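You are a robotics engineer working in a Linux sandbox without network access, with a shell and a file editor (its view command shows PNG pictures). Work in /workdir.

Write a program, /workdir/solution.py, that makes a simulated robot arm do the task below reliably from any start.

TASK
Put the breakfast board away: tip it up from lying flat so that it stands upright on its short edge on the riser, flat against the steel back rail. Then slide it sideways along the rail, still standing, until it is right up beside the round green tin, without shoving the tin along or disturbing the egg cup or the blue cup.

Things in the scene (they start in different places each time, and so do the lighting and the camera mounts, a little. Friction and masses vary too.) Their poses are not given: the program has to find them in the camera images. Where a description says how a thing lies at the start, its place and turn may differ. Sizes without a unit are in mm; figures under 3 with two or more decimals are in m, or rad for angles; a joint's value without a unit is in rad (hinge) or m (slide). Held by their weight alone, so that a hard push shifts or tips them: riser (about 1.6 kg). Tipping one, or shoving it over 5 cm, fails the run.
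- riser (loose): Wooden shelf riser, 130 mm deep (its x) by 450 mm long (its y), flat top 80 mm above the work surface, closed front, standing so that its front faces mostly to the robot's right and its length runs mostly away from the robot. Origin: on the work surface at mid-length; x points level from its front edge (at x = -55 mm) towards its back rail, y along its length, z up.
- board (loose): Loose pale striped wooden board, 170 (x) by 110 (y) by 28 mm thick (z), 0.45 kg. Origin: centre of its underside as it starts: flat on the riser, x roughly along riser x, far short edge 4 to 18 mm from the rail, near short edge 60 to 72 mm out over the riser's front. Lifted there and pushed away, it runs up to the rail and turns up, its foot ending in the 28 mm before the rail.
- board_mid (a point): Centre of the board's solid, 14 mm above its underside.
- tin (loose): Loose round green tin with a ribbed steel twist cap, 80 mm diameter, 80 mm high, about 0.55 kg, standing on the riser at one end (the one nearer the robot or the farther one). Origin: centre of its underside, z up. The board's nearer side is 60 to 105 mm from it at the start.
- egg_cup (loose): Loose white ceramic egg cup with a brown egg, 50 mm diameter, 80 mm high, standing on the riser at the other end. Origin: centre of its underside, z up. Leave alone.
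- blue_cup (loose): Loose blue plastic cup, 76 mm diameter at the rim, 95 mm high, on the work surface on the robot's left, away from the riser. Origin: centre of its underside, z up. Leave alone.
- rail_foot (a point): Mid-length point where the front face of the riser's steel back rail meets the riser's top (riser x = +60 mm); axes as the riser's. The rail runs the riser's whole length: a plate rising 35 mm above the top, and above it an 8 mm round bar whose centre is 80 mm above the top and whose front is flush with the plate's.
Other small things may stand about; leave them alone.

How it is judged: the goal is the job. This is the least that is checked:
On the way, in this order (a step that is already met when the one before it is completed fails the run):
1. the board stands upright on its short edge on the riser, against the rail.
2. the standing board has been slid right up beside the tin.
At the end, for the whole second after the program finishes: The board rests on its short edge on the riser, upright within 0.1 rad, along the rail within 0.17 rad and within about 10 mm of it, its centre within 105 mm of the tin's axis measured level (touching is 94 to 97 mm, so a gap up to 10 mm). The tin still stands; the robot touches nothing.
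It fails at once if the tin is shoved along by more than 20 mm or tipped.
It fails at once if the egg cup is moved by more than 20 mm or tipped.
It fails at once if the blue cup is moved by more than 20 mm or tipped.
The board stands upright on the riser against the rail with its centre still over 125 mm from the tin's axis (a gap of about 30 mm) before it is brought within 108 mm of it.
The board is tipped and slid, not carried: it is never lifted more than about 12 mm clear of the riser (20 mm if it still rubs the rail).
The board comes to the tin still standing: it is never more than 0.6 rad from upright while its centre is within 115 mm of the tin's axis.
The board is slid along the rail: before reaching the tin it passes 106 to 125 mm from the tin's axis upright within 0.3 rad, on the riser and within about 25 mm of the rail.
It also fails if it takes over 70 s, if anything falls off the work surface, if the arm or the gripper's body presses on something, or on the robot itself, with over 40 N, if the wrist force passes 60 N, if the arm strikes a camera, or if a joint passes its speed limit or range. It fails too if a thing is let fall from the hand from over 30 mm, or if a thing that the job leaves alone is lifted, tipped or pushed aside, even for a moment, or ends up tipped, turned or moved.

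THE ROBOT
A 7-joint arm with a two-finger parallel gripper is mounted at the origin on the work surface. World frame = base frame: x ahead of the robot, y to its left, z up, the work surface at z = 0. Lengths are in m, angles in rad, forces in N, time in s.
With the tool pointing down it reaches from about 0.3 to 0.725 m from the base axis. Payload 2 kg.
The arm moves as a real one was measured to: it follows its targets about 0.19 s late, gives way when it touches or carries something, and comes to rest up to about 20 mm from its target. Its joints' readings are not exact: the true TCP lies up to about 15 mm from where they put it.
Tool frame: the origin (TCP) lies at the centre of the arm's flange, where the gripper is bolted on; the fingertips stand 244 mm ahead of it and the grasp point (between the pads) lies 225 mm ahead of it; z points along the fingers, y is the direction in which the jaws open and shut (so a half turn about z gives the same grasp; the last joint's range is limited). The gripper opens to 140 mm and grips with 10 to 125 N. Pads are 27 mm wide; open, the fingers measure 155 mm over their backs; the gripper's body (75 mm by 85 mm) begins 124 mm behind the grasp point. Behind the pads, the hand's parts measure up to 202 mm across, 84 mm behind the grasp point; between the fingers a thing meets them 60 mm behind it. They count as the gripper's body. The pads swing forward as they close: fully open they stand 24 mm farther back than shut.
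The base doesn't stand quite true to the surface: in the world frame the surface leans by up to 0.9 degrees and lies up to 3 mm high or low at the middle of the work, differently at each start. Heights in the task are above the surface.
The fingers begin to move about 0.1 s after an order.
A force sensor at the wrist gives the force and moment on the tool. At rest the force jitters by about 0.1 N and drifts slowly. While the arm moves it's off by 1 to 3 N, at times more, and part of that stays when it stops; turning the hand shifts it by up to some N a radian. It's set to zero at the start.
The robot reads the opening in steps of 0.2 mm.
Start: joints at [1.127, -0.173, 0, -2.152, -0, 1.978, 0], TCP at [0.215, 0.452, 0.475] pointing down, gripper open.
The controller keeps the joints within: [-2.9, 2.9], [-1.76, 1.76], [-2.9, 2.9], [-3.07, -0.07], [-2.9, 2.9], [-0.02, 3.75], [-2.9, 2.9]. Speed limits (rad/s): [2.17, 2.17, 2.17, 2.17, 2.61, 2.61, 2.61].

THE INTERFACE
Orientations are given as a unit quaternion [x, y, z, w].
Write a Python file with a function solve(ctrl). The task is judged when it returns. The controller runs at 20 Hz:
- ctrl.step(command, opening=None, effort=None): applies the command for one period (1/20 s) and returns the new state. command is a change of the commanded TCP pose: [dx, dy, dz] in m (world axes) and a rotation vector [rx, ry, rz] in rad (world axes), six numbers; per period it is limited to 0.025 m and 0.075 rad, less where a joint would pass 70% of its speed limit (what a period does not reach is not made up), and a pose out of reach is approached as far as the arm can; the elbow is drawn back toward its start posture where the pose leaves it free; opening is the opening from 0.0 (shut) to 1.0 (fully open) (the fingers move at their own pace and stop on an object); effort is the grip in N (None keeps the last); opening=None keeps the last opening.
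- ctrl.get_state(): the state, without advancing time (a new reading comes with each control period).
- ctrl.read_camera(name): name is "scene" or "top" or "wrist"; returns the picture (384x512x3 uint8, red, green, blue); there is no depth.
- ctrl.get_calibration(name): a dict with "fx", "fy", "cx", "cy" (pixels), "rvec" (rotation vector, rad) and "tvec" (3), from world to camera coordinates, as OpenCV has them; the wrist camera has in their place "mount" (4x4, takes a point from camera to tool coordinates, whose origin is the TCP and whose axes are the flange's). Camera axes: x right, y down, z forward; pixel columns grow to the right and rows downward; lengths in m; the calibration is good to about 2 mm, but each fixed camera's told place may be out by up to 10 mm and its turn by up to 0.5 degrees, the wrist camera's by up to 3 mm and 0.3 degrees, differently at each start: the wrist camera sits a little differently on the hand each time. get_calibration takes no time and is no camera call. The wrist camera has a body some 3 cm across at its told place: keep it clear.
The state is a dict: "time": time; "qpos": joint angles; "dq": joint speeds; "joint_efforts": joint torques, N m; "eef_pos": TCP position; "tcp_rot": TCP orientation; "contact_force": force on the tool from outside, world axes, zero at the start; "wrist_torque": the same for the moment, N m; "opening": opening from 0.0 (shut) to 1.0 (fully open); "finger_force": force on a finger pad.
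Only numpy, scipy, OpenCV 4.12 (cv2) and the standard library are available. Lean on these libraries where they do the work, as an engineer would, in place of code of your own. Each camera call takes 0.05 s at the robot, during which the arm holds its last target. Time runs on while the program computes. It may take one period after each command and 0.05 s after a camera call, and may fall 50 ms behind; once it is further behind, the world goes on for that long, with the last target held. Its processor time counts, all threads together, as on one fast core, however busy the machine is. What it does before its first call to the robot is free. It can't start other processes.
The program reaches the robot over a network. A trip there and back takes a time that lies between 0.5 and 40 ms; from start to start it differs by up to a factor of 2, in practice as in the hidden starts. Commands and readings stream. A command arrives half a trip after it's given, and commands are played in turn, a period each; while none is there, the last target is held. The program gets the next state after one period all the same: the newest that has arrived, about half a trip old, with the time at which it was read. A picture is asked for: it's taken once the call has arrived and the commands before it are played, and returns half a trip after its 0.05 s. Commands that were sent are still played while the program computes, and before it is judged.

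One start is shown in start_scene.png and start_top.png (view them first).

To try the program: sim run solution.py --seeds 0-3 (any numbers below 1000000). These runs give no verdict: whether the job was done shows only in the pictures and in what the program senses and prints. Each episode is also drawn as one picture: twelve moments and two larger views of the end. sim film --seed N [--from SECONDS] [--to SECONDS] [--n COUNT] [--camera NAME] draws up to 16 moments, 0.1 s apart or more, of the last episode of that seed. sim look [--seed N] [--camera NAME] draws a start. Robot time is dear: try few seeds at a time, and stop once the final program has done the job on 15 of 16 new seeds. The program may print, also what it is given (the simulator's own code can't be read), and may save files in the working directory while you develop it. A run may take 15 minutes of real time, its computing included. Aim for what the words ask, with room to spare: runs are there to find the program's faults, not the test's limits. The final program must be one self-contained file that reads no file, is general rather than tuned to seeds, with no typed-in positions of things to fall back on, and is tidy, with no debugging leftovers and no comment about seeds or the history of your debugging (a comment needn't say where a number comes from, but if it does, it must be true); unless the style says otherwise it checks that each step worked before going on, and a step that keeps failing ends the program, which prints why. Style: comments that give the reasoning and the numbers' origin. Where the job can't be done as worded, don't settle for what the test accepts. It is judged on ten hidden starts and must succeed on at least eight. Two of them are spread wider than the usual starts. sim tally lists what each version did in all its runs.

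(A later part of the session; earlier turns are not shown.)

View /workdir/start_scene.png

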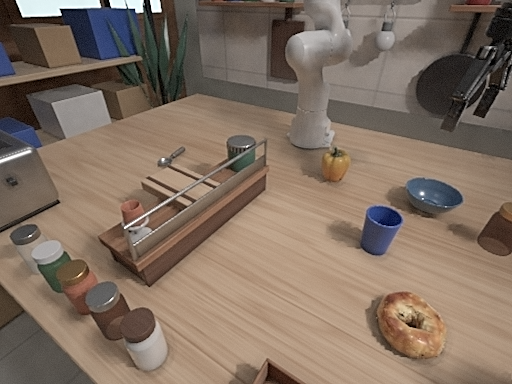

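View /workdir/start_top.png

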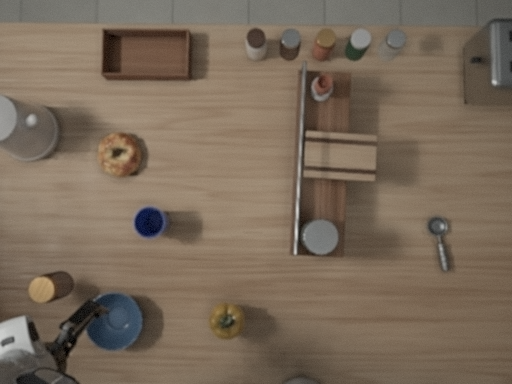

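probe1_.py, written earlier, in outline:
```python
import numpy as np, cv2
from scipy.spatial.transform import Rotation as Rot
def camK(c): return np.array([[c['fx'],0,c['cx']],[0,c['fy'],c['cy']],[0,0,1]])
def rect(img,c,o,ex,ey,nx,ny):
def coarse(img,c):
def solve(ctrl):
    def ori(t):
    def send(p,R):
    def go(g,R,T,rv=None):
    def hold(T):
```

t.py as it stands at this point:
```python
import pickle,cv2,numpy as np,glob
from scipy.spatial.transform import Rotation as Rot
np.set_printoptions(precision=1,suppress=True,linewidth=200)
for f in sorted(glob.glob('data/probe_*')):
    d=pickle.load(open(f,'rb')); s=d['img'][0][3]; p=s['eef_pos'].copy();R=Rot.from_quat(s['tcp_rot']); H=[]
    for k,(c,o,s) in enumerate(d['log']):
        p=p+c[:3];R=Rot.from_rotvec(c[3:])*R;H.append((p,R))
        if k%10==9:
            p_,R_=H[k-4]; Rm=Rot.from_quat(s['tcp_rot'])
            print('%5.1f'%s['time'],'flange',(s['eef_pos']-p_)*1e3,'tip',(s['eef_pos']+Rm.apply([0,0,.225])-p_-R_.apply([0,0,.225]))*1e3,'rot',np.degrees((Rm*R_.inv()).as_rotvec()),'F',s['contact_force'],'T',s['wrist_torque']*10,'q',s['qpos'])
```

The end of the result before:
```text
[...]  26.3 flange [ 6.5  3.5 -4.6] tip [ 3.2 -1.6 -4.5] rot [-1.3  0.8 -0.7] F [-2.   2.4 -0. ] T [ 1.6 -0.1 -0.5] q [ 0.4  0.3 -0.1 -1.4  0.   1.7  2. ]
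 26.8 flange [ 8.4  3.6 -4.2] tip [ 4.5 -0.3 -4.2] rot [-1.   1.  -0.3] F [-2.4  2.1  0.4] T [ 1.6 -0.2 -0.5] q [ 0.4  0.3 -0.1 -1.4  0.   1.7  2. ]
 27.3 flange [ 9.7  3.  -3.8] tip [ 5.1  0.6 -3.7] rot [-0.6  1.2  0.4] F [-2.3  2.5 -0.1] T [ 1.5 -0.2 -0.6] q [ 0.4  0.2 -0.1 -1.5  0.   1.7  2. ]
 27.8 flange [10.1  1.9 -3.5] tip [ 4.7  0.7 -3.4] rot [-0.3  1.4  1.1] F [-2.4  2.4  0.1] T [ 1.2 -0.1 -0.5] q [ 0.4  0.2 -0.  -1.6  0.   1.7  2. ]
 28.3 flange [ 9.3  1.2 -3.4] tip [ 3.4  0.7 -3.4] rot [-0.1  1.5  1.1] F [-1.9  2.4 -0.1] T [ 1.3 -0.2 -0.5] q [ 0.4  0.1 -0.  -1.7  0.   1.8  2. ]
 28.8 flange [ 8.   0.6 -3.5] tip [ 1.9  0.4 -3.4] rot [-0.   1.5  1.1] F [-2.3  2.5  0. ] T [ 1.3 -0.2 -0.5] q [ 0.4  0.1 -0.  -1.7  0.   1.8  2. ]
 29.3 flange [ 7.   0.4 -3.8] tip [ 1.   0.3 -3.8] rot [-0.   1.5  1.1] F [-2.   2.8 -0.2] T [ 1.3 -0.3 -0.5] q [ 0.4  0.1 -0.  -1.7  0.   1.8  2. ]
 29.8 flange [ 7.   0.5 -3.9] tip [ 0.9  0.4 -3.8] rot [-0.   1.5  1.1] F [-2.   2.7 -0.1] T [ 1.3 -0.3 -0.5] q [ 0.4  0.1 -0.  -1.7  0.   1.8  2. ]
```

```bash
cd /workdir; cat > t.py <<'E'
import pickle,cv2,numpy as np,glob
from scipy.spatial.transform import Rotation as Rot
np.set_printoptions(precision=2,suppress=True,linewidth=200)
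for f in sorted(glob.glob('data/probe_*')):
    d=pickle.load(open(f,'rb')); S=[l[2] for l in d['log']]
    R=Rot.from_quat([s['tcp_rot'] for s in S]).as_matrix(); F=np.array([s['contact_force'] for s in S])
    A=np.concatenate([R,np.tile(np.eye(3),(len(S),1,1))],2); n=230
    x=np.linalg.lstsq(A[:n].reshape(-1,6),F[:n].ravel(),rcond=None)[0]; r=F-A@x
    print(x,r[:n].std(0),r[n:].mean(0),r[n:].std(0),abs(r[n:]).max(0)); print(r[280:440:8].T)
import probe1_ as p
c=pickle.load(open('data/p0_0_875.pkl','rb'))['top_cal']
for i in range(16):
    sc,b,y=p.coarse(cv2.imread(f'data/top_{i}.png')[...,::-1],c); print(i,'%.2f'%sc,b,'%.0f'%np.degrees(y))
d=pickle.load(open('data/probe_16286.pkl','rb'));e=pickle.load(open('data/probe_64586.pkl','rb'))
cv2.imwrite('m.png',cv2.resize(np.vstack([np.hstack([x['img'][1][1],x['img'][4][1]]) for x in (d,e)])[...,::-1],None,fx=2,fy=2,interpolation=cv2.INTER_CUBIC))
E
python3 t.py
```

View /workdir/m.png

```text
[ 2.56 -0.8   0.08 -0.78 -2.38 -0.01] [0.34 0.36 0.33] [ 0.04 -0.02 -0.02] [0.26 0.25 0.27] [0.94 0.95 1.15]
[[ 0.02 -0.01  0.05 -0.07  0.   -0.07 -0.11 -0.22 -0.04 -0.36 -0.25 -0.02 -0.06 -0.23 -0.26  0.26 -0.04  0.06  0.28 -0.31]
 [-0.07 -0.01 -0.14  0.13  0.03  0.2  -0.1  -0.45  0.27 -0.95  0.25 -0.2   0.11 -0.28 -0.43 -0.4   0.01  0.17  0.34  0.12]
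 [-0.07 -0.09 -0.35 -0.08 -0.09 -0.23  0.78 -0.61 -0.07 -0.37 -0.53  0.05  0.12 -0.41 -0.3  -0.38 -0.03 -0.01  0.07  0.16]]
[-0.85  1.33 -1.56 -1.17  1.69 -1.51] [0.32 0.36 0.38] [ 0.1  -0.12 -0.06] [0.25 0.31 0.26] [0.78 1.13 0.94]
[[ 0.07  0.06  0.39  0.05 -0.39  0.1  -0.22 -0.01 -0.25  0.31 -0.22  0.17  0.24  0.43 -0.14 -0.    0.25 -0.22  0.36 -0.13]
 [ 0.38  0.2  -0.39  0.2   0.18  0.14 -0.45 -0.54 -0.07 -0.39 -0.29 -0.11 -0.58 -0.96 -0.03 -0.71 -0.28 -0.52 -0.22 -0.15]
 [-0.21 -0.23 -0.34 -0.89  0.   -0.2   0.13 -0.75  0.07  0.02 -0.22  0.12 -0.05 -0.25  0.42  0.06  0.13 -0.   -0.1  -0.19]]
0 0.80 [ 0.52 -0.01  0.11] 64
1 0.70 [0.62 0.11 0.11] 86
2 0.81 [ 0.47 -0.13  0.11] 60
3 0.83 [ 0.5  -0.    0.11] 74
4 0.69 [ 0.57 -0.1   0.11] 60
5 0.86 [0.51 0.07 0.11] 66
6 0.54 [0.5  0.04 0.11] 70
7 0.66 [0.57 0.02 0.11] 68
8 0.76 [0.46 0.17 0.11] 80
9 0.77 [ 0.5  -0.11  0.11] 88
10 0.71 [ 0.6  -0.03  0.11] 68
11 0.86 [0.52 0.02 0.11] 60
12 0.64 [0.61 0.05 0.11] 64
13 0.64 [ 0.57 -0.06  0.11] 66
14 0.63 [ 0.61 -0.06  0.11] 84
15 0.64 [0.57 0.12 0.11] 62
```

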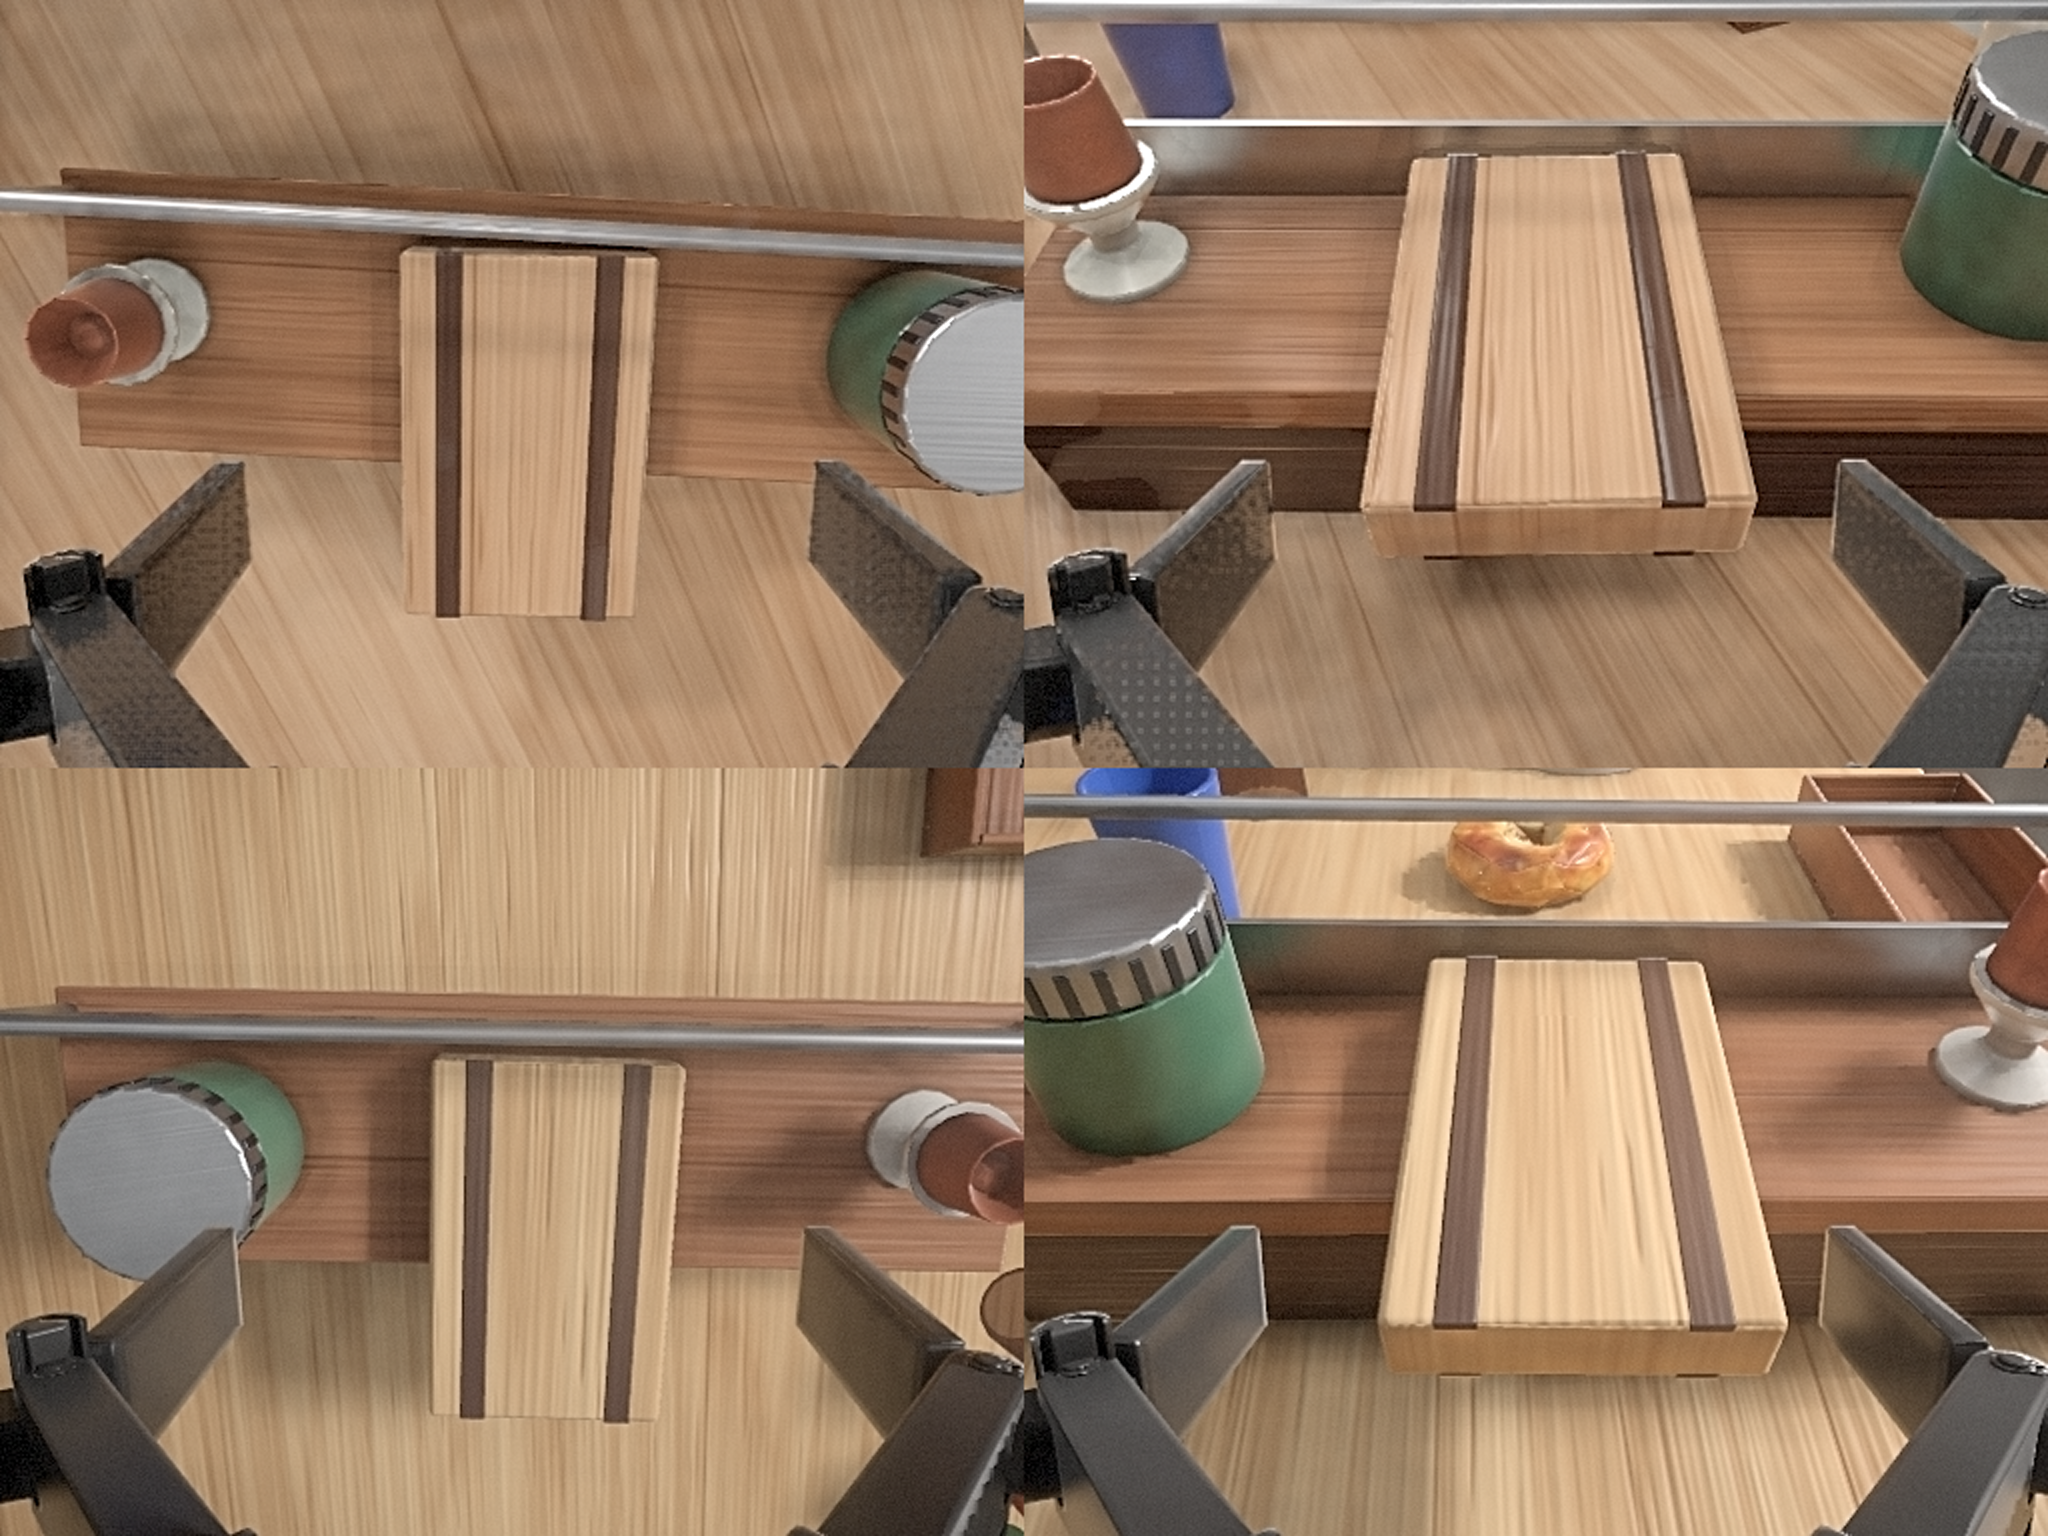

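```bash
cd /workdir; cat > vis.py <<'E'
import cv2, numpy as np
from scipy.ndimage import gaussian_filter1d
from scipy.optimize import least_squares
from scipy.spatial.transform import Rotation as Rot
X,Y,Z=np.eye(3)
class View:
    def __init__(self,image,cal,state):
        self.K=np.array([[cal['fx'],0,cal['cx']],[0,cal['fy'],cal['cy']],[0,0,1]])
        if 'mount' in cal:
            m=np.asarray(cal['mount']); h=Rot.from_quat(state['tcp_rot']).as_matrix()
            self.R=(h@m[:3,:3]).T; self.t=-self.R@(state['eef_pos']+h@m[:3,3])
        else: self.R=cv2.Rodrigues(cal['rvec'])[0]; self.t=cal['tvec']
        self.image=image; f=image.astype(np.float32); self.bright=f.mean(2)
    def project(self,P):
        q=(P@self.R.T+self.t)@self.K.T; return q[...,:2]/q[...,2:]
def fit_edges(view,ch,model,x,sigma,reaches):
    x0=x=np.array(x,float)
    for reach in reaches:
        P,T,N=model(x); p=view.project(P); t=view.project(P+1e-3*T)-p
        n=t[:,::-1]*[1,-1]; n/=np.linalg.norm(n,axis=1)[:,None]
        n*=np.sign(((view.project(P+1e-3*N)-p)*n).sum(1))[:,None]
        s=np.arange(-reach-2,reach+2.01,.25); g=(p[:,None]+s[None,:,None]*n[:,None]).astype(np.float32)
        sl=gaussian_filter1d(cv2.remap(ch,g,None,cv2.INTER_LINEAR),3,axis=1,order=1)[:,8:-8]
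        q=p+s[8:-8][sl.argmax(1)][:,None]*n
        res=lambda x:((view.project(model(x)[0])-q)*n).sum(1)
        x=least_squares(lambda x:np.r_[res(x),.3*(x-x0)/sigma],x,loss='cauchy',f_scale=max(.5,reach/6),x_scale=sigma).x
    return x,res(x)
E
cat > t.py <<'E'
import pickle,glob
from vis import *
import probe1_ as p1
np.set_printoptions(precision=2,suppress=True,linewidth=200)
for f in sorted(glob.glob('data/probe_*')):
    d=pickle.load(open(f,'rb')); sc,b,yaw=p1.coarse(*d['img'][0][1:3])
    for k in (1,2,4):
        v=View(*d['img'][k][1:])
        best=(-9,)
        def model(x,far=True):
            a,w=x[6:8];P=[];T=[];N=[]
            for s in(-1,1):
                for e in(-1,1):
                    for u in np.linspace(-.08,.08,20):P.append([u,s*a+e*w/2,0]);T.append(X);N.append(e*Y)
                for u in np.linspace(-.003,.003,5):P.append([-.085,s*a+u,0]);T.append(Y);N.append(-X)
                for u in np.linspace(.003,.02,5):P.append([.0843,s*u,0]);T.append(Y);N.append(-X)
            R=Rot.from_euler('ZYX',x[3:6]);return R.apply(P)+x[:3],R.apply(T),R.apply(N)
        r=[]
        for dy in (-.012,-.006,0,.006,.012):
          for dx in(-.01,0,.01):
            x,e=fit_edges(v,v.bright,model,np.r_[b+[dy,dx,0],yaw,0,0,.034,.011],np.array([.02,.02,.02,.1,.01,.01,.003,.003]),(10,6,3,2)); r.append(((abs(e)<.7).mean(),x,e))
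        q,x,e=max(r,key=lambda a:a[0]); print(k,q,x[:3]*1e3,np.degrees(x[3:6]),x[6:]*1e3,np.median(abs(e)))
    print(b)
E
python3 t.py
```

```text
1 1.0 [517.14 -22.89 123.05] [64.06  0.05 -1.3 ] [33.57 11.5 ] 0.05769414513636548
2 1.0 [507.84 -25.05 109.92] [65.03  0.36  0.8 ] [34.   11.66] 0.028389373587038722
4 1.0 [508.7  -24.85 109.81] [65.09  0.57  0.7 ] [34.02 11.75] 0.045193926168351134
[ 0.52 -0.01  0.11]
1 0.89 [625.42 118.31 107.58] [85.53  0.37 -0.55] [34.89 12.07] 0.21498562348594497
2 0.78 [613.78  97.92 133.36] [86.42  1.43 -3.35] [29.71 10.17] 0.12723604533445812
4 0.82 [618.21 128.34 111.89] [86.44  1.48 -2.01] [32.88 11.38] 0.17610473835656884
[0.61 0.13 0.11]
```

```bash
cd /workdir; cat > part1.py <<'E'
from collections import deque

import cv2
import numpy as np
from scipy.ndimage import gaussian_filter1d
from scipy.optimize import least_squares
from scipy.spatial.transform import Rotation as Rot

X, Y, Z = np.eye(3)
DT = 0.05

# Sizes given in the task, in m.
LENGTH, WIDTH, THICK = 0.170, 0.110, 0.028      # the board
RISER_TOP = 0.080
BAR_HEIGHT, BAR_RADIUS = 0.080, 0.004           # bar's centre above the riser's top
TIN_HEIGHT, TIN_RADIUS = 0.080, 0.040
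FULL_OPENING = 0.140
# The board's two dark stripes, measured in wrist pictures against its known length.
STRIPE_OFFSET, STRIPE_WIDTH = 0.034, 0.012

# Flange to grasp point: 225 mm shut, 201 mm open, and on the fingers' arc about 212 mm
# when they hold the board's width.
GRASP_REACH = 0.212
# The pads hold this far from the board's end. Their tips then stop 15 mm or more short of
# the riser's front (overhang 60 mm or more), and the end stays 20 mm clear of the palm.
GRASP_INSET = 0.022
# A few N at the foot, 150 mm from the pads, must not twist the board in them.
GRIP = 60.0


class Failure(Exception):
    """A step did not work; the message says why."""


def yawed(angle):
    return Rot.from_rotvec(angle * Z)


def ease(u):
    """0 to 1, starting and ending at rest."""
    return 0.5 - 0.5 * np.cos(np.pi * np.clip(u, 0, 1))


# ---------------------------------------------------------------------------- vision

class View:
    """One picture and the camera that took it (R, t: world to camera)."""

    def __init__(self, image, cal, R, t):
        self.K = np.array([[cal["fx"], 0, cal["cx"]], [0, cal["fy"], cal["cy"]], [0, 0, 1]])
        self.R, self.t = R, t
        self.eye = -R.T @ t
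        rgb = image.astype(np.float32)
        self.bright = rgb.mean(2)
        # All the wood is reddish and the steel is not, whatever the light's strength.
        self.grey = np.log((rgb[..., 2] + 10) / (rgb[..., 0] + 10))

    def project(self, points):
        q = (points @ self.R.T + self.t) @ self.K.T
        return q[..., :2] / q[..., 2:]

    def rectify(self, channel, centre, yaw, half, step):
        """Resample a level square round `centre`, its rows running along `yaw`.

        Returns the patch and a function from (row, column) to the world."""
        n = int(half / step)
        ex, ey = yawed(yaw).apply([X, Y]) * step
        corner = centre - n * (ex + ey)
        H = self.K @ np.c_[self.R @ ex, self.R @ ey, self.R @ corner + self.t]
        patch = cv2.warpPerspective(channel, H, (2 * n + 1, 2 * n + 1),
                                    flags=cv2.WARP_INVERSE_MAP | cv2.INTER_LINEAR,
                                    borderMode=cv2.BORDER_REPLICATE)
        return patch, lambda row, col: corner + col * ex + row * ey

    def fit_edges(self, channel, model, guess, sigma, reaches):
        """Fit a model's parameters to the edges in `channel`.

        model(x) gives points on the edges, the edges' directions there, and directions to
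        their brighter sides. Each round looks `reach` pixels to both sides of every point
        for the steepest rise. `sigma` is a weak prior round the guess.
        Returns the parameters and the points' remaining errors in pixels."""
        x = guess = np.array(guess, float)
        for reach in reaches:
            points, along, bright = model(x)
            p = self.project(points)
            normal = (self.project(points + 1e-3 * along) - p)[:, ::-1] * [1, -1]
            normal /= np.linalg.norm(normal, axis=1, keepdims=True)
            rise = self.project(points + 1e-3 * bright) - p
            normal *= np.sign((rise * normal).sum(1, keepdims=True))
            s = np.arange(-reach - 2, reach + 2.01, 0.25)      # 2 px spare for the filter
            grid = (p[:, None] + s[:, None] * normal[:, None]).astype(np.float32)
            profile = cv2.remap(channel, grid, None, cv2.INTER_LINEAR)
            slope = gaussian_filter1d(profile, 3, axis=1, order=1)[:, 8:-8]
            found = p + s[8:-8][slope.argmax(1), None] * normal

            def errors(x):
                return ((self.project(model(x)[0]) - found) * normal).sum(1)

            x = least_squares(lambda x: np.r_[errors(x), 0.3 * (x - guess) / sigma], x,
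                              x_scale=sigma, loss="cauchy", f_scale=max(0.5, reach / 6),
                              ftol=1e-4).x
        return x, np.abs(errors(x))


def segments(*lines):
    """Edge samples for fit_edges from (start, end, count, brighter side) lines."""
    rows = [(p, np.subtract(b, a) / np.linalg.norm(np.subtract(b, a)), side)
            for a, b, count, side in lines for p in np.linspace(a, b, count)]
    return np.array(rows).transpose(1, 0, 2)


def placed(edges, position, rotation):
    points, along, bright = edges @ rotation.as_matrix().T
    return points + position, along, bright


def search_stripes(view, centre, half, yaws):
    """Rough centre and yaw of the flat board: two dark lines of its length and spacing."""
    step = 0.002
    beside, apart = round(STRIPE_WIDTH / step), round(STRIPE_OFFSET / step)
    log_bright = np.log(view.bright + 8)
    best = (-np.inf,)
    for yaw in yaws:
        patch, to_world = view.rectify(log_bright, centre, yaw, half, step)
        mean = cv2.blur(patch, (round(LENGTH / step), 1))
        line = np.minimum(np.roll(mean, beside, 0), np.roll(mean, -beside, 0)) - mean
        pair = np.minimum(np.roll(line, apart, 0), np.roll(line, -apart, 0))
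        row, col = np.unravel_index(pair.argmax(), pair.shape)
        if pair[row, col] > best[0]:
            best = (pair[row, col], to_world(row, col), yaw)
    if best[0] < 0.25:      # log contrast; the real stripes give 0.5 to 0.9
        raise Failure("the board's stripes are not in the picture")
    return best[1:]


def fit_flat_board(view, centre, yaw):
    """Centre of the flat board's upper face and its rotation (x toward the rail).

    The stripes' long edges give all but the place along the board, and their near ends
    give that; the far ends merge with the dark gap at the rail."""
    end, lines = LENGTH / 2, []
    for y in (-STRIPE_OFFSET, STRIPE_OFFSET):
        for side in (-1, 1):
            edge = y + side * STRIPE_WIDTH / 2
            lines.append(([-end + 0.006, edge, 0], [end - 0.012, edge, 0], 20, side * Y))
    for y in (-STRIPE_OFFSET, STRIPE_OFFSET):
        lines.append(([-end, y - 0.003, 0], [-end, y + 0.003, 0], 6, -X))
    edges = segments(*lines)
    x, errors = view.fit_edges(
        view.bright, lambda x: placed(edges, x[:3], Rot.from_euler("ZYX", x[3:])),
        [*centre, yaw, 0, 0], np.array([0.02, 0.02, 0.02, 0.1, 0.01, 0.01]), (12, 8, 4, 2))
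    if np.mean(errors < 1) < 0.75 or np.mean(errors[-12:] < 1) < 0.5:
        raise Failure("the flat board's outline does not fit the picture")
    return x[:3], Rot.from_euler("ZYX", x[3:])


def find_flat_board(view, centre, yaw):
    """fit_flat_board from a guess that may be some 30 mm out."""
    return fit_flat_board(view, *search_stripes(view, centre, 0.13,
                                                yaw + np.radians(np.arange(-5, 6))))


def find_rail(view, guess, yaw):
    """Seen from above: the point of the rail's front face nearest `guess`, and the yaw of
    the riser's x. `guess` is at the bar's height."""
    step, best = 0.001, (-np.inf,)
    for angle in yaw + np.radians(np.arange(-10, 10.1, 0.5)):
        patch, to_world = view.rectify(view.grey, guess, angle, 0.13, step)
        mid = len(patch) // 2
        across = np.convolve(patch.mean(0), np.ones(7) / 7, "same")
        ridge = (across - np.maximum(np.roll(across, 9), np.roll(across, -9)))
        col = mid - 25 + ridge[mid - 25:mid + 26].argmax()
        if ridge[col] > best[0]:
            best = (ridge[col], to_world(mid, col), angle)
    _, centre, yaw = best
    edges = segments(*[([side * BAR_RADIUS, -0.14, 0], [side * BAR_RADIUS, 0.14, 0], 40,
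                        -side * X) for side in (-1, 1)])
    ex = yawed(yaw).apply(X)
    x, errors = view.fit_edges(view.grey,
                               lambda x: placed(edges, centre + x[0] * ex, yawed(x[1])),
                               [0, yaw], np.array([0.01, 0.05]), (4, 3))
    if best[0] < 0.1 or np.mean(errors < 2) < 0.5:
        raise Failure("the rail's bar is not in the picture")
    return centre + (x[0] - BAR_RADIUS) * ex, x[1]


def search_tin(view, centre, yaw, half):
    """Score and centre of the best tin-sized grey disc in a level square."""
    step = 0.002
    radius = TIN_RADIUS / step
    n = int(radius) + 5
    r = np.hypot(*np.mgrid[-n:n + 1, -n:n + 1])
    disc, ring = r < radius - 1, (r > radius + 1) & (r <= n)
    kernel = (disc / disc.sum() - ring / ring.sum()).astype(np.float32)
    patch, to_world = view.rectify(view.grey, centre, yaw, half + n * step, step)
    score = cv2.matchTemplate(patch, kernel, cv2.TM_CCORR)
    row, col = np.unravel_index(score.argmax(), score.shape)
    return score[row, col], to_world(row + n, col + n)


# ------------------------------------------------------------------------------- arm

class Arm:
    """Moves the grasp point along a reference and reads the contact force."""

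    LAG = 4             # periods: the arm follows 0.19 s late
    GAIN = 2.0          # 1/s; with that lag the integrator keeps some 60 degrees of margin
    MAX_FORCE = 15.0    # N; nothing in this job needs half of it

    def __init__(self, ctrl):
        self.ctrl = ctrl
        self.state = ctrl.get_state()
        self.point, self.rot = self.pose()                  # the reference
        self.past = deque([(self.point, self.rot)] * self.LAG, maxlen=self.LAG)
        self.sent = (self.state["eef_pos"], self.rot)       # the commanded flange pose
        self.trim = np.zeros(6)
        self.error = np.zeros(6)
        self.opening = 1.0
        self.mount = np.array(ctrl.get_calibration("wrist")["mount"])
        self.free_readings = []
        self.bias = None

    @property
    def time(self):
        return self.state["time"]

    def pose(self):
        rot = Rot.from_quat(self.state["tcp_rot"])
        return self.state["eef_pos"] + rot.apply(GRASP_REACH * Z), rot

    def bias_terms(self):
        return np.c_[self.pose()[1].as_matrix(), np.eye(3)]

    def force(self):
        offset = 0 if self.bias is None else self.bias_terms() @ self.bias
        return self.state["contact_force"] - offset

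    def zero_force(self):
        """Call at rest, touching nothing. The sensor's offset is a part that turns with the
        hand plus a constant: fit both to the free motion so far, then renew the constant."""
        if self.bias is None:
            terms, readings = zip(*self.free_readings)
            self.bias = np.linalg.lstsq(np.vstack(terms), np.hstack(readings), rcond=1e-3)[0]
        rest = []
        for _ in range(6):
            self.tick(self.point, self.rot)
            rest.append(self.force())
        self.bias[3:] += np.mean(rest, 0)

    def tick(self, point, rot, give=None, wanted=0):
        """One period toward the reference (point, rot).

        Joint friction leaves the arm up to 20 mm off its target, so the error against the
        reference of LAG periods ago is integrated into a trim. `give` (3x3, m/N) adds the
        force's departure from `wanted` to that error, which makes the hand a spring."""
        at, turned = self.pose()
        due, due_rot = self.past[0]
        self.error = np.r_[due - at, (due_rot * turned.inv()).as_rotvec()]
        if give is not None:
            self.error[:3] += give @ (self.force() - wanted)
        limit = np.repeat([0.04, 0.12], 3)      # twice the worst error to be made up
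        self.trim = np.clip(self.trim + self.GAIN * DT * self.error, -limit, limit)
        self.point, self.rot = point, rot
        self.past.append((point, rot))

        turn = Rot.from_rotvec(self.trim[3:]) * rot
        flange = point + self.trim[:3] - turn.apply(GRASP_REACH * Z)
        command = np.r_[flange - self.sent[0], (turn * self.sent[1].inv()).as_rotvec()]
        self.sent = (flange, turn)
        self.state = self.ctrl.step(command, self.opening, GRIP)
        if self.bias is None:
            self.free_readings.append((self.bias_terms(), self.state["contact_force"]))
        if np.linalg.norm(self.force()) > self.MAX_FORCE:
            raise Failure("the hand ran into something (%.0f N)" % np.linalg.norm(self.force()))

    def move(self, point, rot, seconds, turn=None, **spring):
        """Straight line; `turn` (a rotation vector) overrides the shortest way round."""
        start, start_rot = self.point, self.rot
        if turn is None:
            turn = (rot * start_rot.inv()).as_rotvec()
        steps = round(seconds / DT)
        for k in range(1, steps + 1):
            u = ease(k / steps)
            self.tick(start + u * (point - start), Rot.from_rotvec(u * turn) * start_rot,
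                      **spring)

    def hold(self, seconds, **spring):
        for _ in range(round(seconds / DT)):
            self.tick(self.point, self.rot, **spring)

    def settle(self, within, seconds=1.5, **spring):
        """Wait until the hand is nearly still and `within` m of the reference."""
        self.hold(self.LAG * DT, **spring)
        for _ in range(round(seconds / DT)):
            before = self.pose()[0]
            self.tick(self.point, self.rot, **spring)
            still = np.linalg.norm(self.pose()[0] - before) < 0.003 * DT
            # 0.15 m turns an angle into what it does at the board's foot.
            if still and max(np.linalg.norm(self.error[:3]),
                             0.15 * np.linalg.norm(self.error[3:])) < within:
                return

    def set_fingers(self, opening):
        """Open or shut, wait until the fingers stop, and return their gap in m."""
        self.opening = opening
        self.hold(0.3)
        recent = deque(maxlen=4)
        for _ in range(round(2 / DT)):
            self.hold(DT)
            recent.append(self.state["opening"] * FULL_OPENING)
            if len(recent) == 4 and np.ptp(recent) < 0.0005:
                break
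        return recent[-1]

    def look(self, name="wrist"):
        image = self.ctrl.read_camera(name)
        cal = self.ctrl.get_calibration(name)
        self.state = self.ctrl.get_state()
        if name != "wrist":
            return View(image, cal, cv2.Rodrigues(cal["rvec"])[0], cal["tvec"])
        hand = self.pose()[1].as_matrix()
        R = (hand @ self.mount[:3, :3]).T
        return View(image, cal, R, -R @ (self.state["eef_pos"] + hand @ self.mount[:3, 3]))


def hand_rotation(frame, tilt=0.0):
    """Jaws along the frame's y, the fingers tilted from straight down toward its x.

    Of the two such grasps this one has the camera on the rail's side, above the tilted hand."""
    return frame * Rot.from_rotvec((np.pi - tilt) * Y)


def yaw_of(rotation):
    ex = rotation.apply(X)
    return np.arctan2(ex[1], ex[0])


def aim_camera(arm, spot, yaw, turn_seconds):
    pass
E
cat > part2.py <<'E'

def survey(arm):
    view = arm.look("top")
    centre, yaw = search_stripes(view, np.array([0.52, 0, RISER_TOP + THICK]), 0.44,
                                 np.radians(np.arange(30, 151, 2)))
    frame = yawed(yaw)
    ends = [search_tin(view, centre + frame.apply([0.06, side * 0.178, TIN_HEIGHT - THICK]), yaw, 0.04) for side in (-1, 1)]
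    print(ends)
    rot = hand_rotation(frame)
    turn = (yaw - np.pi - yaw_of(arm.rot)) * Z
    arm.move(centre + frame.apply([0.015, 0, 0.15]), rot, 4.0, turn)
    arm.settle(0.004)
    view = arm.look()
    centre, board = find_flat_board(view, centre, yaw)
    face, rail_yaw = find_rail(view, centre + board.apply([LENGTH / 2 + 0.015, 0, BAR_HEIGHT - THICK]), yaw_of(board))
    gap = (face - centre) @ yawed(rail_yaw).apply(X) - LENGTH / 2
    skew = rail_yaw - yaw_of(board)
    print('survey', arm.time, centre, board.as_euler('ZYX', degrees=True), gap, np.degrees(skew))
    return centre, board, gap, skew

def solve(ctrl):
    np.set_printoptions(precision=4,suppress=True)
    arm = Arm(ctrl)
    centre, board, gap, skew = survey(arm)
    tilt = np.radians(62)
    inset = np.array([GRASP_INSET - LENGTH / 2, 0, -THICK / 2])
    rot = hand_rotation(board, tilt)
    arm.move(centre + board.apply(inset) - rot.apply(0.07 * Z), rot, 2.5)
    arm.settle(0.003)
    centre, board = find_flat_board(arm.look(), centre, yaw_of(board))
    print('oblique', arm.time, centre, board.as_euler('ZYX', degrees=True))
    arm.zero_force()
    riser = board * yawed(skew)
    foot = centre + riser.apply([LENGTH / 2 + gap, 0, -THICK])
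    arm.move(centre + board.apply(inset), hand_rotation(board, tilt), 1.5)
    arm.settle(0.0015)
    print('grip', arm.set_fingers(0.0), arm.time)
    centre, board = fit_flat_board(arm.look(), centre, yaw_of(board))
    point, rot = arm.pose()
    off = rot.inv().apply(centre + board.apply(inset) - point)
    print('held', centre, board.as_euler('ZYX', degrees=True), off)
    arm.mount[1, 3] -= off[1]
    shift = -rot.apply(off[1] * Y)
    centre, foot = centre + shift, foot + shift
    pivot = centre + board.apply([LENGTH / 2, 0, -THICK])
    lever, grip = board.inv().apply(point - pivot), board.inv() * rot
    start = riser.inv().apply(pivot - foot)
    skew = (riser.inv() * board).as_rotvec()
    ex, ey, ez = riser.apply(np.eye(3))
    give = (np.outer(ex, ex) + np.outer(ez, ez)) / 500
    steps = 160
    for k in range(1, steps + 1):
        angle = np.pi / 2 * ease(k / steps)
        early = ease(angle / 0.6)
        now = riser * Rot.from_rotvec((1 - early) * skew) * Rot.from_rotvec(angle * Y)
        edge = foot + riser.apply(start * [1 - early, 1, 1 - early] + (0.002 * early - THICK * np.sin(angle)) * X)
        wanted = -1.5 * ez * ease(angle / 0.1) - 0.5 * ex * early
        arm.tick(edge + now.apply(lever), now * grip, give, wanted)
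    arm.settle(0.002, give=give, wanted=wanted)
    print('tipped', arm.time, arm.force(), arm.pose()[0] - arm.point)
    arm.look()
    arm.point = arm.pose()[0]; arm.past.extend([(arm.point, arm.rot)]*4)
    print(arm.set_fingers(1.0), arm.time)
    arm.move(arm.point - arm.rot.apply(0.07 * Z), arm.rot, 1.0)
    frame = yawed(yaw_of(riser))
    global DBG; DBG=dict(foot=foot,yaw=yaw_of(riser),mount=arm.mount)
    for dx in (-0.077, -0.11, -0.03):
        arm.move(foot + frame.apply([dx, 0, 0.215]), hand_rotation(frame), 1.5)
        arm.settle(0.003)
        arm.look()
E
cat part1.py part2.py rec.py > dev.py
cat > t.py <<'E'
import pickle,glob,time
exec(open('part1.py').read())
np.set_printoptions(precision=2,suppress=True,linewidth=200)
def mk(n,im,cal,s):
    if n!='wrist': return View(im,cal,cv2.Rodrigues(cal['rvec'])[0],cal['tvec'])
    h=Rot.from_quat(s['tcp_rot']).as_matrix();m=cal['mount'];R=(h@m[:3,:3]).T
    return View(im,cal,R,-R@(s['eef_pos']+h@m[:3,3]))
if __name__=='__main__':
  for f in sorted(glob.glob('data/probe_*')):
    d=pickle.load(open(f,'rb')); t=time.time()
    c,y=search_stripes(mk(*d['img'][0]),np.array([.52,0,.108]),.44,np.radians(np.arange(30,151,2)));print(c*1e3,time.time()-t)
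    for k in (1,2,4):
        v=mk(*d['img'][k]);t=time.time(); c,b=find_flat_board(v,c,y); print(c*1e3,b.as_euler('ZYX',degrees=True),time.time()-t)
        if k==1:
            face,ry=find_rail(v,c+b.apply([.1,0,.052]),yaw_of(b)); print(' gap',(face-c)@yawed(ry).apply(X)-.085,np.degrees(ry))
E
python3 t.py; cp t.py tl.py
```

```text
[519.21 -10.74 108.  ] 0.14173483848571777
[515.97 -25.8  117.85] [64.08 -0.13 -1.31] 0.027354001998901367
 gap 0.00910364733348061 62.21569295611654
[507.85 -24.98 109.9 ] [65.04  0.32  0.96] 0.027950763702392578
[508.73 -24.78 109.82] [65.08  0.49  0.7 ] 0.025183677673339844
[611.43 131.94 108.  ] 0.13389325141906738
[623.72 104.71 116.69] [85.52  0.46 -0.89] 0.022707223892211914
 gap 0.012818177085730187 86.22013036942947
[615.5   90.37 105.96] [86.38  0.79 -1.08] 0.029354333877563477
[617.49 104.61 106.59] [86.36  1.44  1.28] 0.02786540985107422
```

```bash
cd /workdir; cat > t.py <<'E'
from tl import *
out=[]
for f in sorted(glob.glob('data/probe_*')):
    d=pickle.load(open(f,'rb'))
    c,y=search_stripes(mk(*d['img'][0]),np.array([.52,0,.108]),.44,np.radians(np.arange(30,151,2)));row=[]
    for k in (1,2,4):
        v=mk(*d['img'][k]); c,b=find_flat_board(v,c,y)
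        im=cv2.resize(d['img'][k][1][...,::-1],None,fx=3,fy=3,interpolation=cv2.INTER_CUBIC)
        for P in [[sx*.085,yy,0] for sx in(-1,1) for yy in(-.055,-.04,-.028,.028,.04,.055)]+[[-.085,yy,-.028] for yy in(-.04,.04)]:
            p=(v.project(c+b.apply(P))+.5)*3-.5; cv2.circle(im,tuple(p.round().astype(int)),2,(0,255,0),-1)
        row.append(im[150:1030,450:1150])
    out.append(np.hstack(row))
cv2.imwrite('m.png',np.vstack(out))
E
python3 t.py
```

View /workdir/m.png

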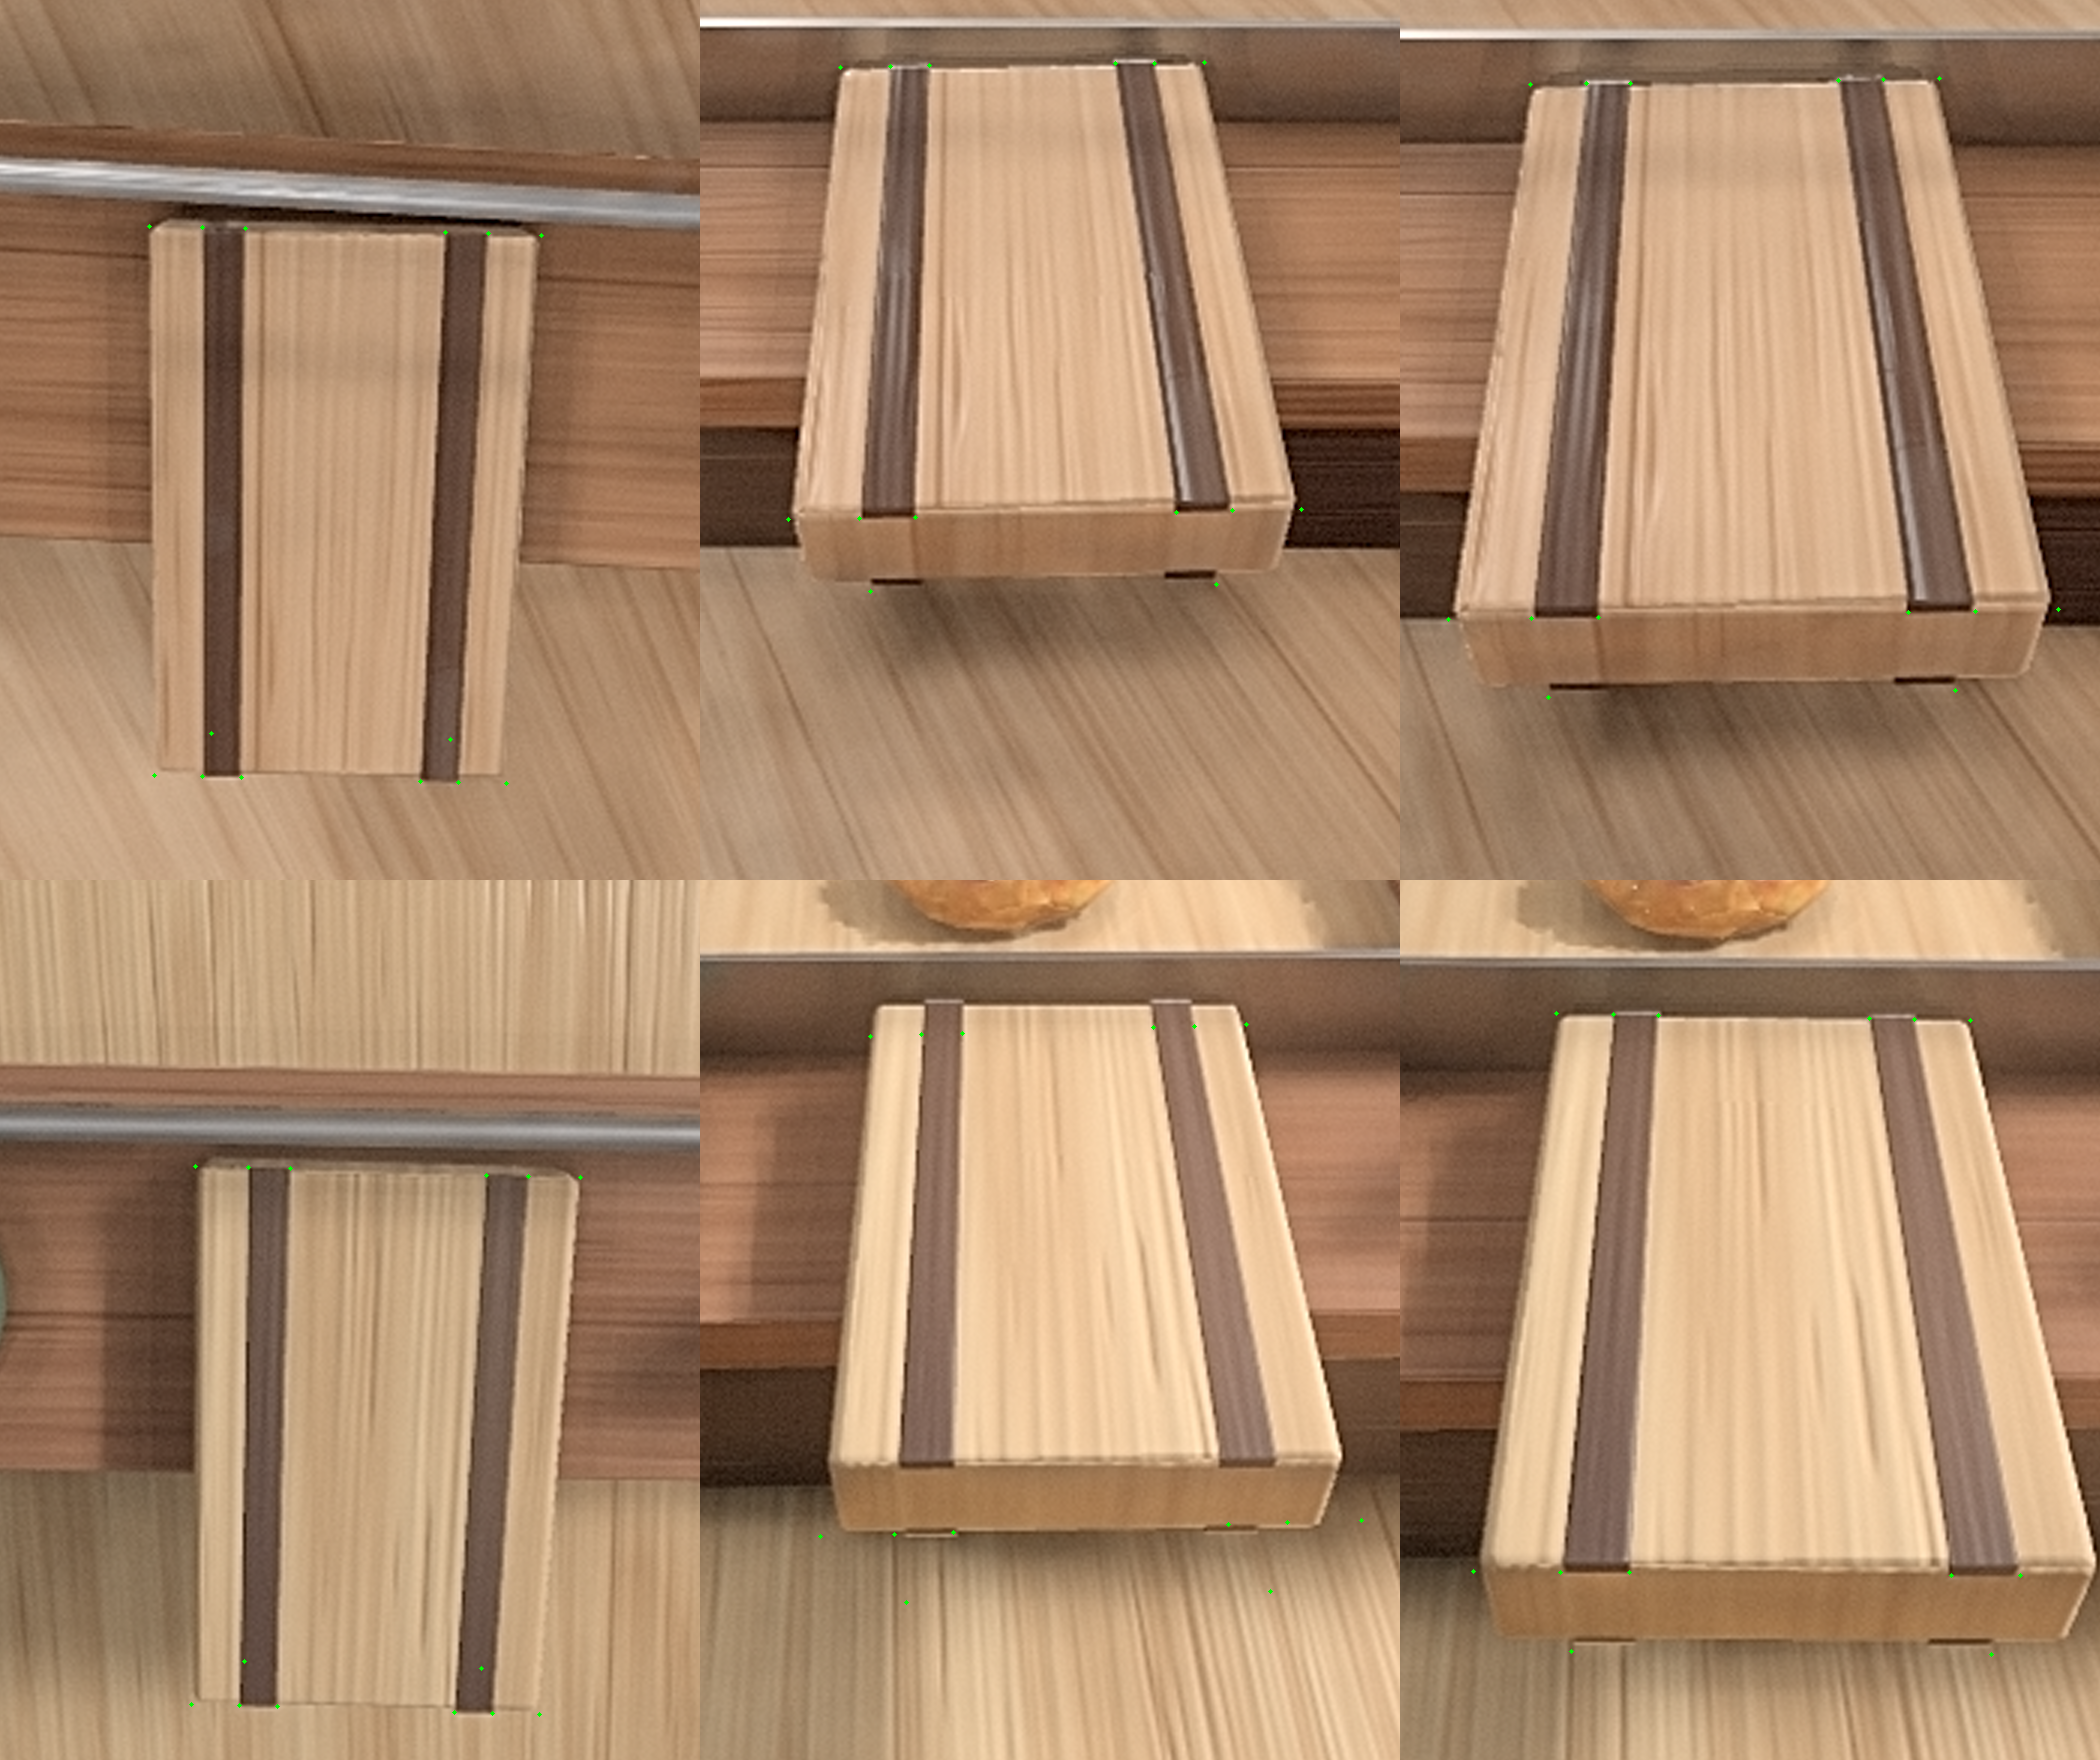

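```bash
cd /workdir; python3 - <<'E'
s=open('part1.py').read()
a=s.index('def fit_flat_board');b=s.index('def find_flat_board')
s=s[:a]+'''def fit_flat_board(view, centre, yaw):
    """Centre of the flat board's upper face and its rotation (x toward the rail)."""
    end, stripes = LENGTH / 2, (-STRIPE_OFFSET, STRIPE_OFFSET)
    sides = [([-end + 0.006, y + side * STRIPE_WIDTH / 2, 0],
              [end - 0.012, y + side * STRIPE_WIDTH / 2, 0], 20, side * Y)
             for y in stripes for side in (-1, 1)]
    near_ends = [([-end, y - 0.003, 0], [-end, y + 0.003, 0], 6, -X) for y in stripes]

    def fit(lines, guess, reaches):
        edges = segments(*lines)
        return view.fit_edges(
            view.bright, lambda x: placed(edges, x[:3], Rot.from_euler("ZYX", x[3:])),
            guess, np.array([0.02, 0.02, 0.02, 0.1, 0.01, 0.01]), reaches)

    # The stripes' long edges fix everything but the place along the board.
    x, _ = fit(sides, [*centre, yaw, 0, 0], (12, 6, 3))
    # That comes first from the stripes' whole length, as the underside's stripes peep out
    # below the near end and would fool a local search; then finely from their near ends
    # (the far ends merge with the dark gap at the rail).
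    rotation = Rot.from_euler("ZYX", x[3:])
    along = np.arange(-0.125, 0.1251, 0.001)

    def shade(y):
        pixels = view.project(x[:3] + rotation.apply(np.outer(along, X) + y * Y))
        return np.log(8 + cv2.remap(view.bright, pixels[None].astype(np.float32), None,
                                    cv2.INTER_LINEAR)[0])

    contrast = sum(np.minimum(shade(y - STRIPE_WIDTH), shade(y + STRIPE_WIDTH)) - shade(y)
                   for y in stripes)
    window = np.convolve(contrast, np.ones(round(LENGTH / 0.001) + 1), "same")
    x[:3] += rotation.apply(along[window.argmax()] * X)
    x, errors = fit(sides + near_ends, x, (6, 3, 2))
    if np.mean(errors < 1) < 0.75 or np.mean(errors[-12:] < 1) < 0.5:
        raise Failure("the flat board's outline does not fit the picture")
    return x[:3], Rot.from_euler("ZYX", x[3:])


'''+s[b:]
open('part1.py','w').write(s)
E
sed -i 's/for k in (1,2,4)/for k in (1,2,4,5,7)/' tl.py; python3 tl.py
```

```text
[519.21 -10.74 108.  ] 0.13742733001708984
[515.91 -25.98 117.63] [64.07 -0.23 -1.3 ] 0.03678154945373535
 gap 0.00930467595777526 62.210585902342125
[507.83 -25.02 109.83] [65.03  0.4   0.94] 0.03956890106201172
[508.7  -24.89 109.83] [65.08  0.59  0.8 ] 0.04172849655151367
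[519.54 -24.77 121.07] [64.07 -0.61 -1.81] 0.03833651542663574
[515.92 -25.33 118.96] [64.02 -0.07 -1.59] 0.039763450622558594
[611.43 131.94 108.  ] 0.14271116256713867
[623.72 104.77 116.59] [85.51  0.62 -1.05] 0.03265047073364258
 gap 0.012719990644629517 86.22746638240137
[616.56 104.15 106.24] [86.4   1.4   1.38] 0.04324674606323242
[617.5  104.54 106.54] [86.35  1.51  1.32] 0.04467177391052246
[625.83 107.22 120.49] [85.59  0.62 -1.44] 0.04363393783569336
[623.49 104.67 117.39] [85.45  0.59 -0.81] 0.0388331413269043
```

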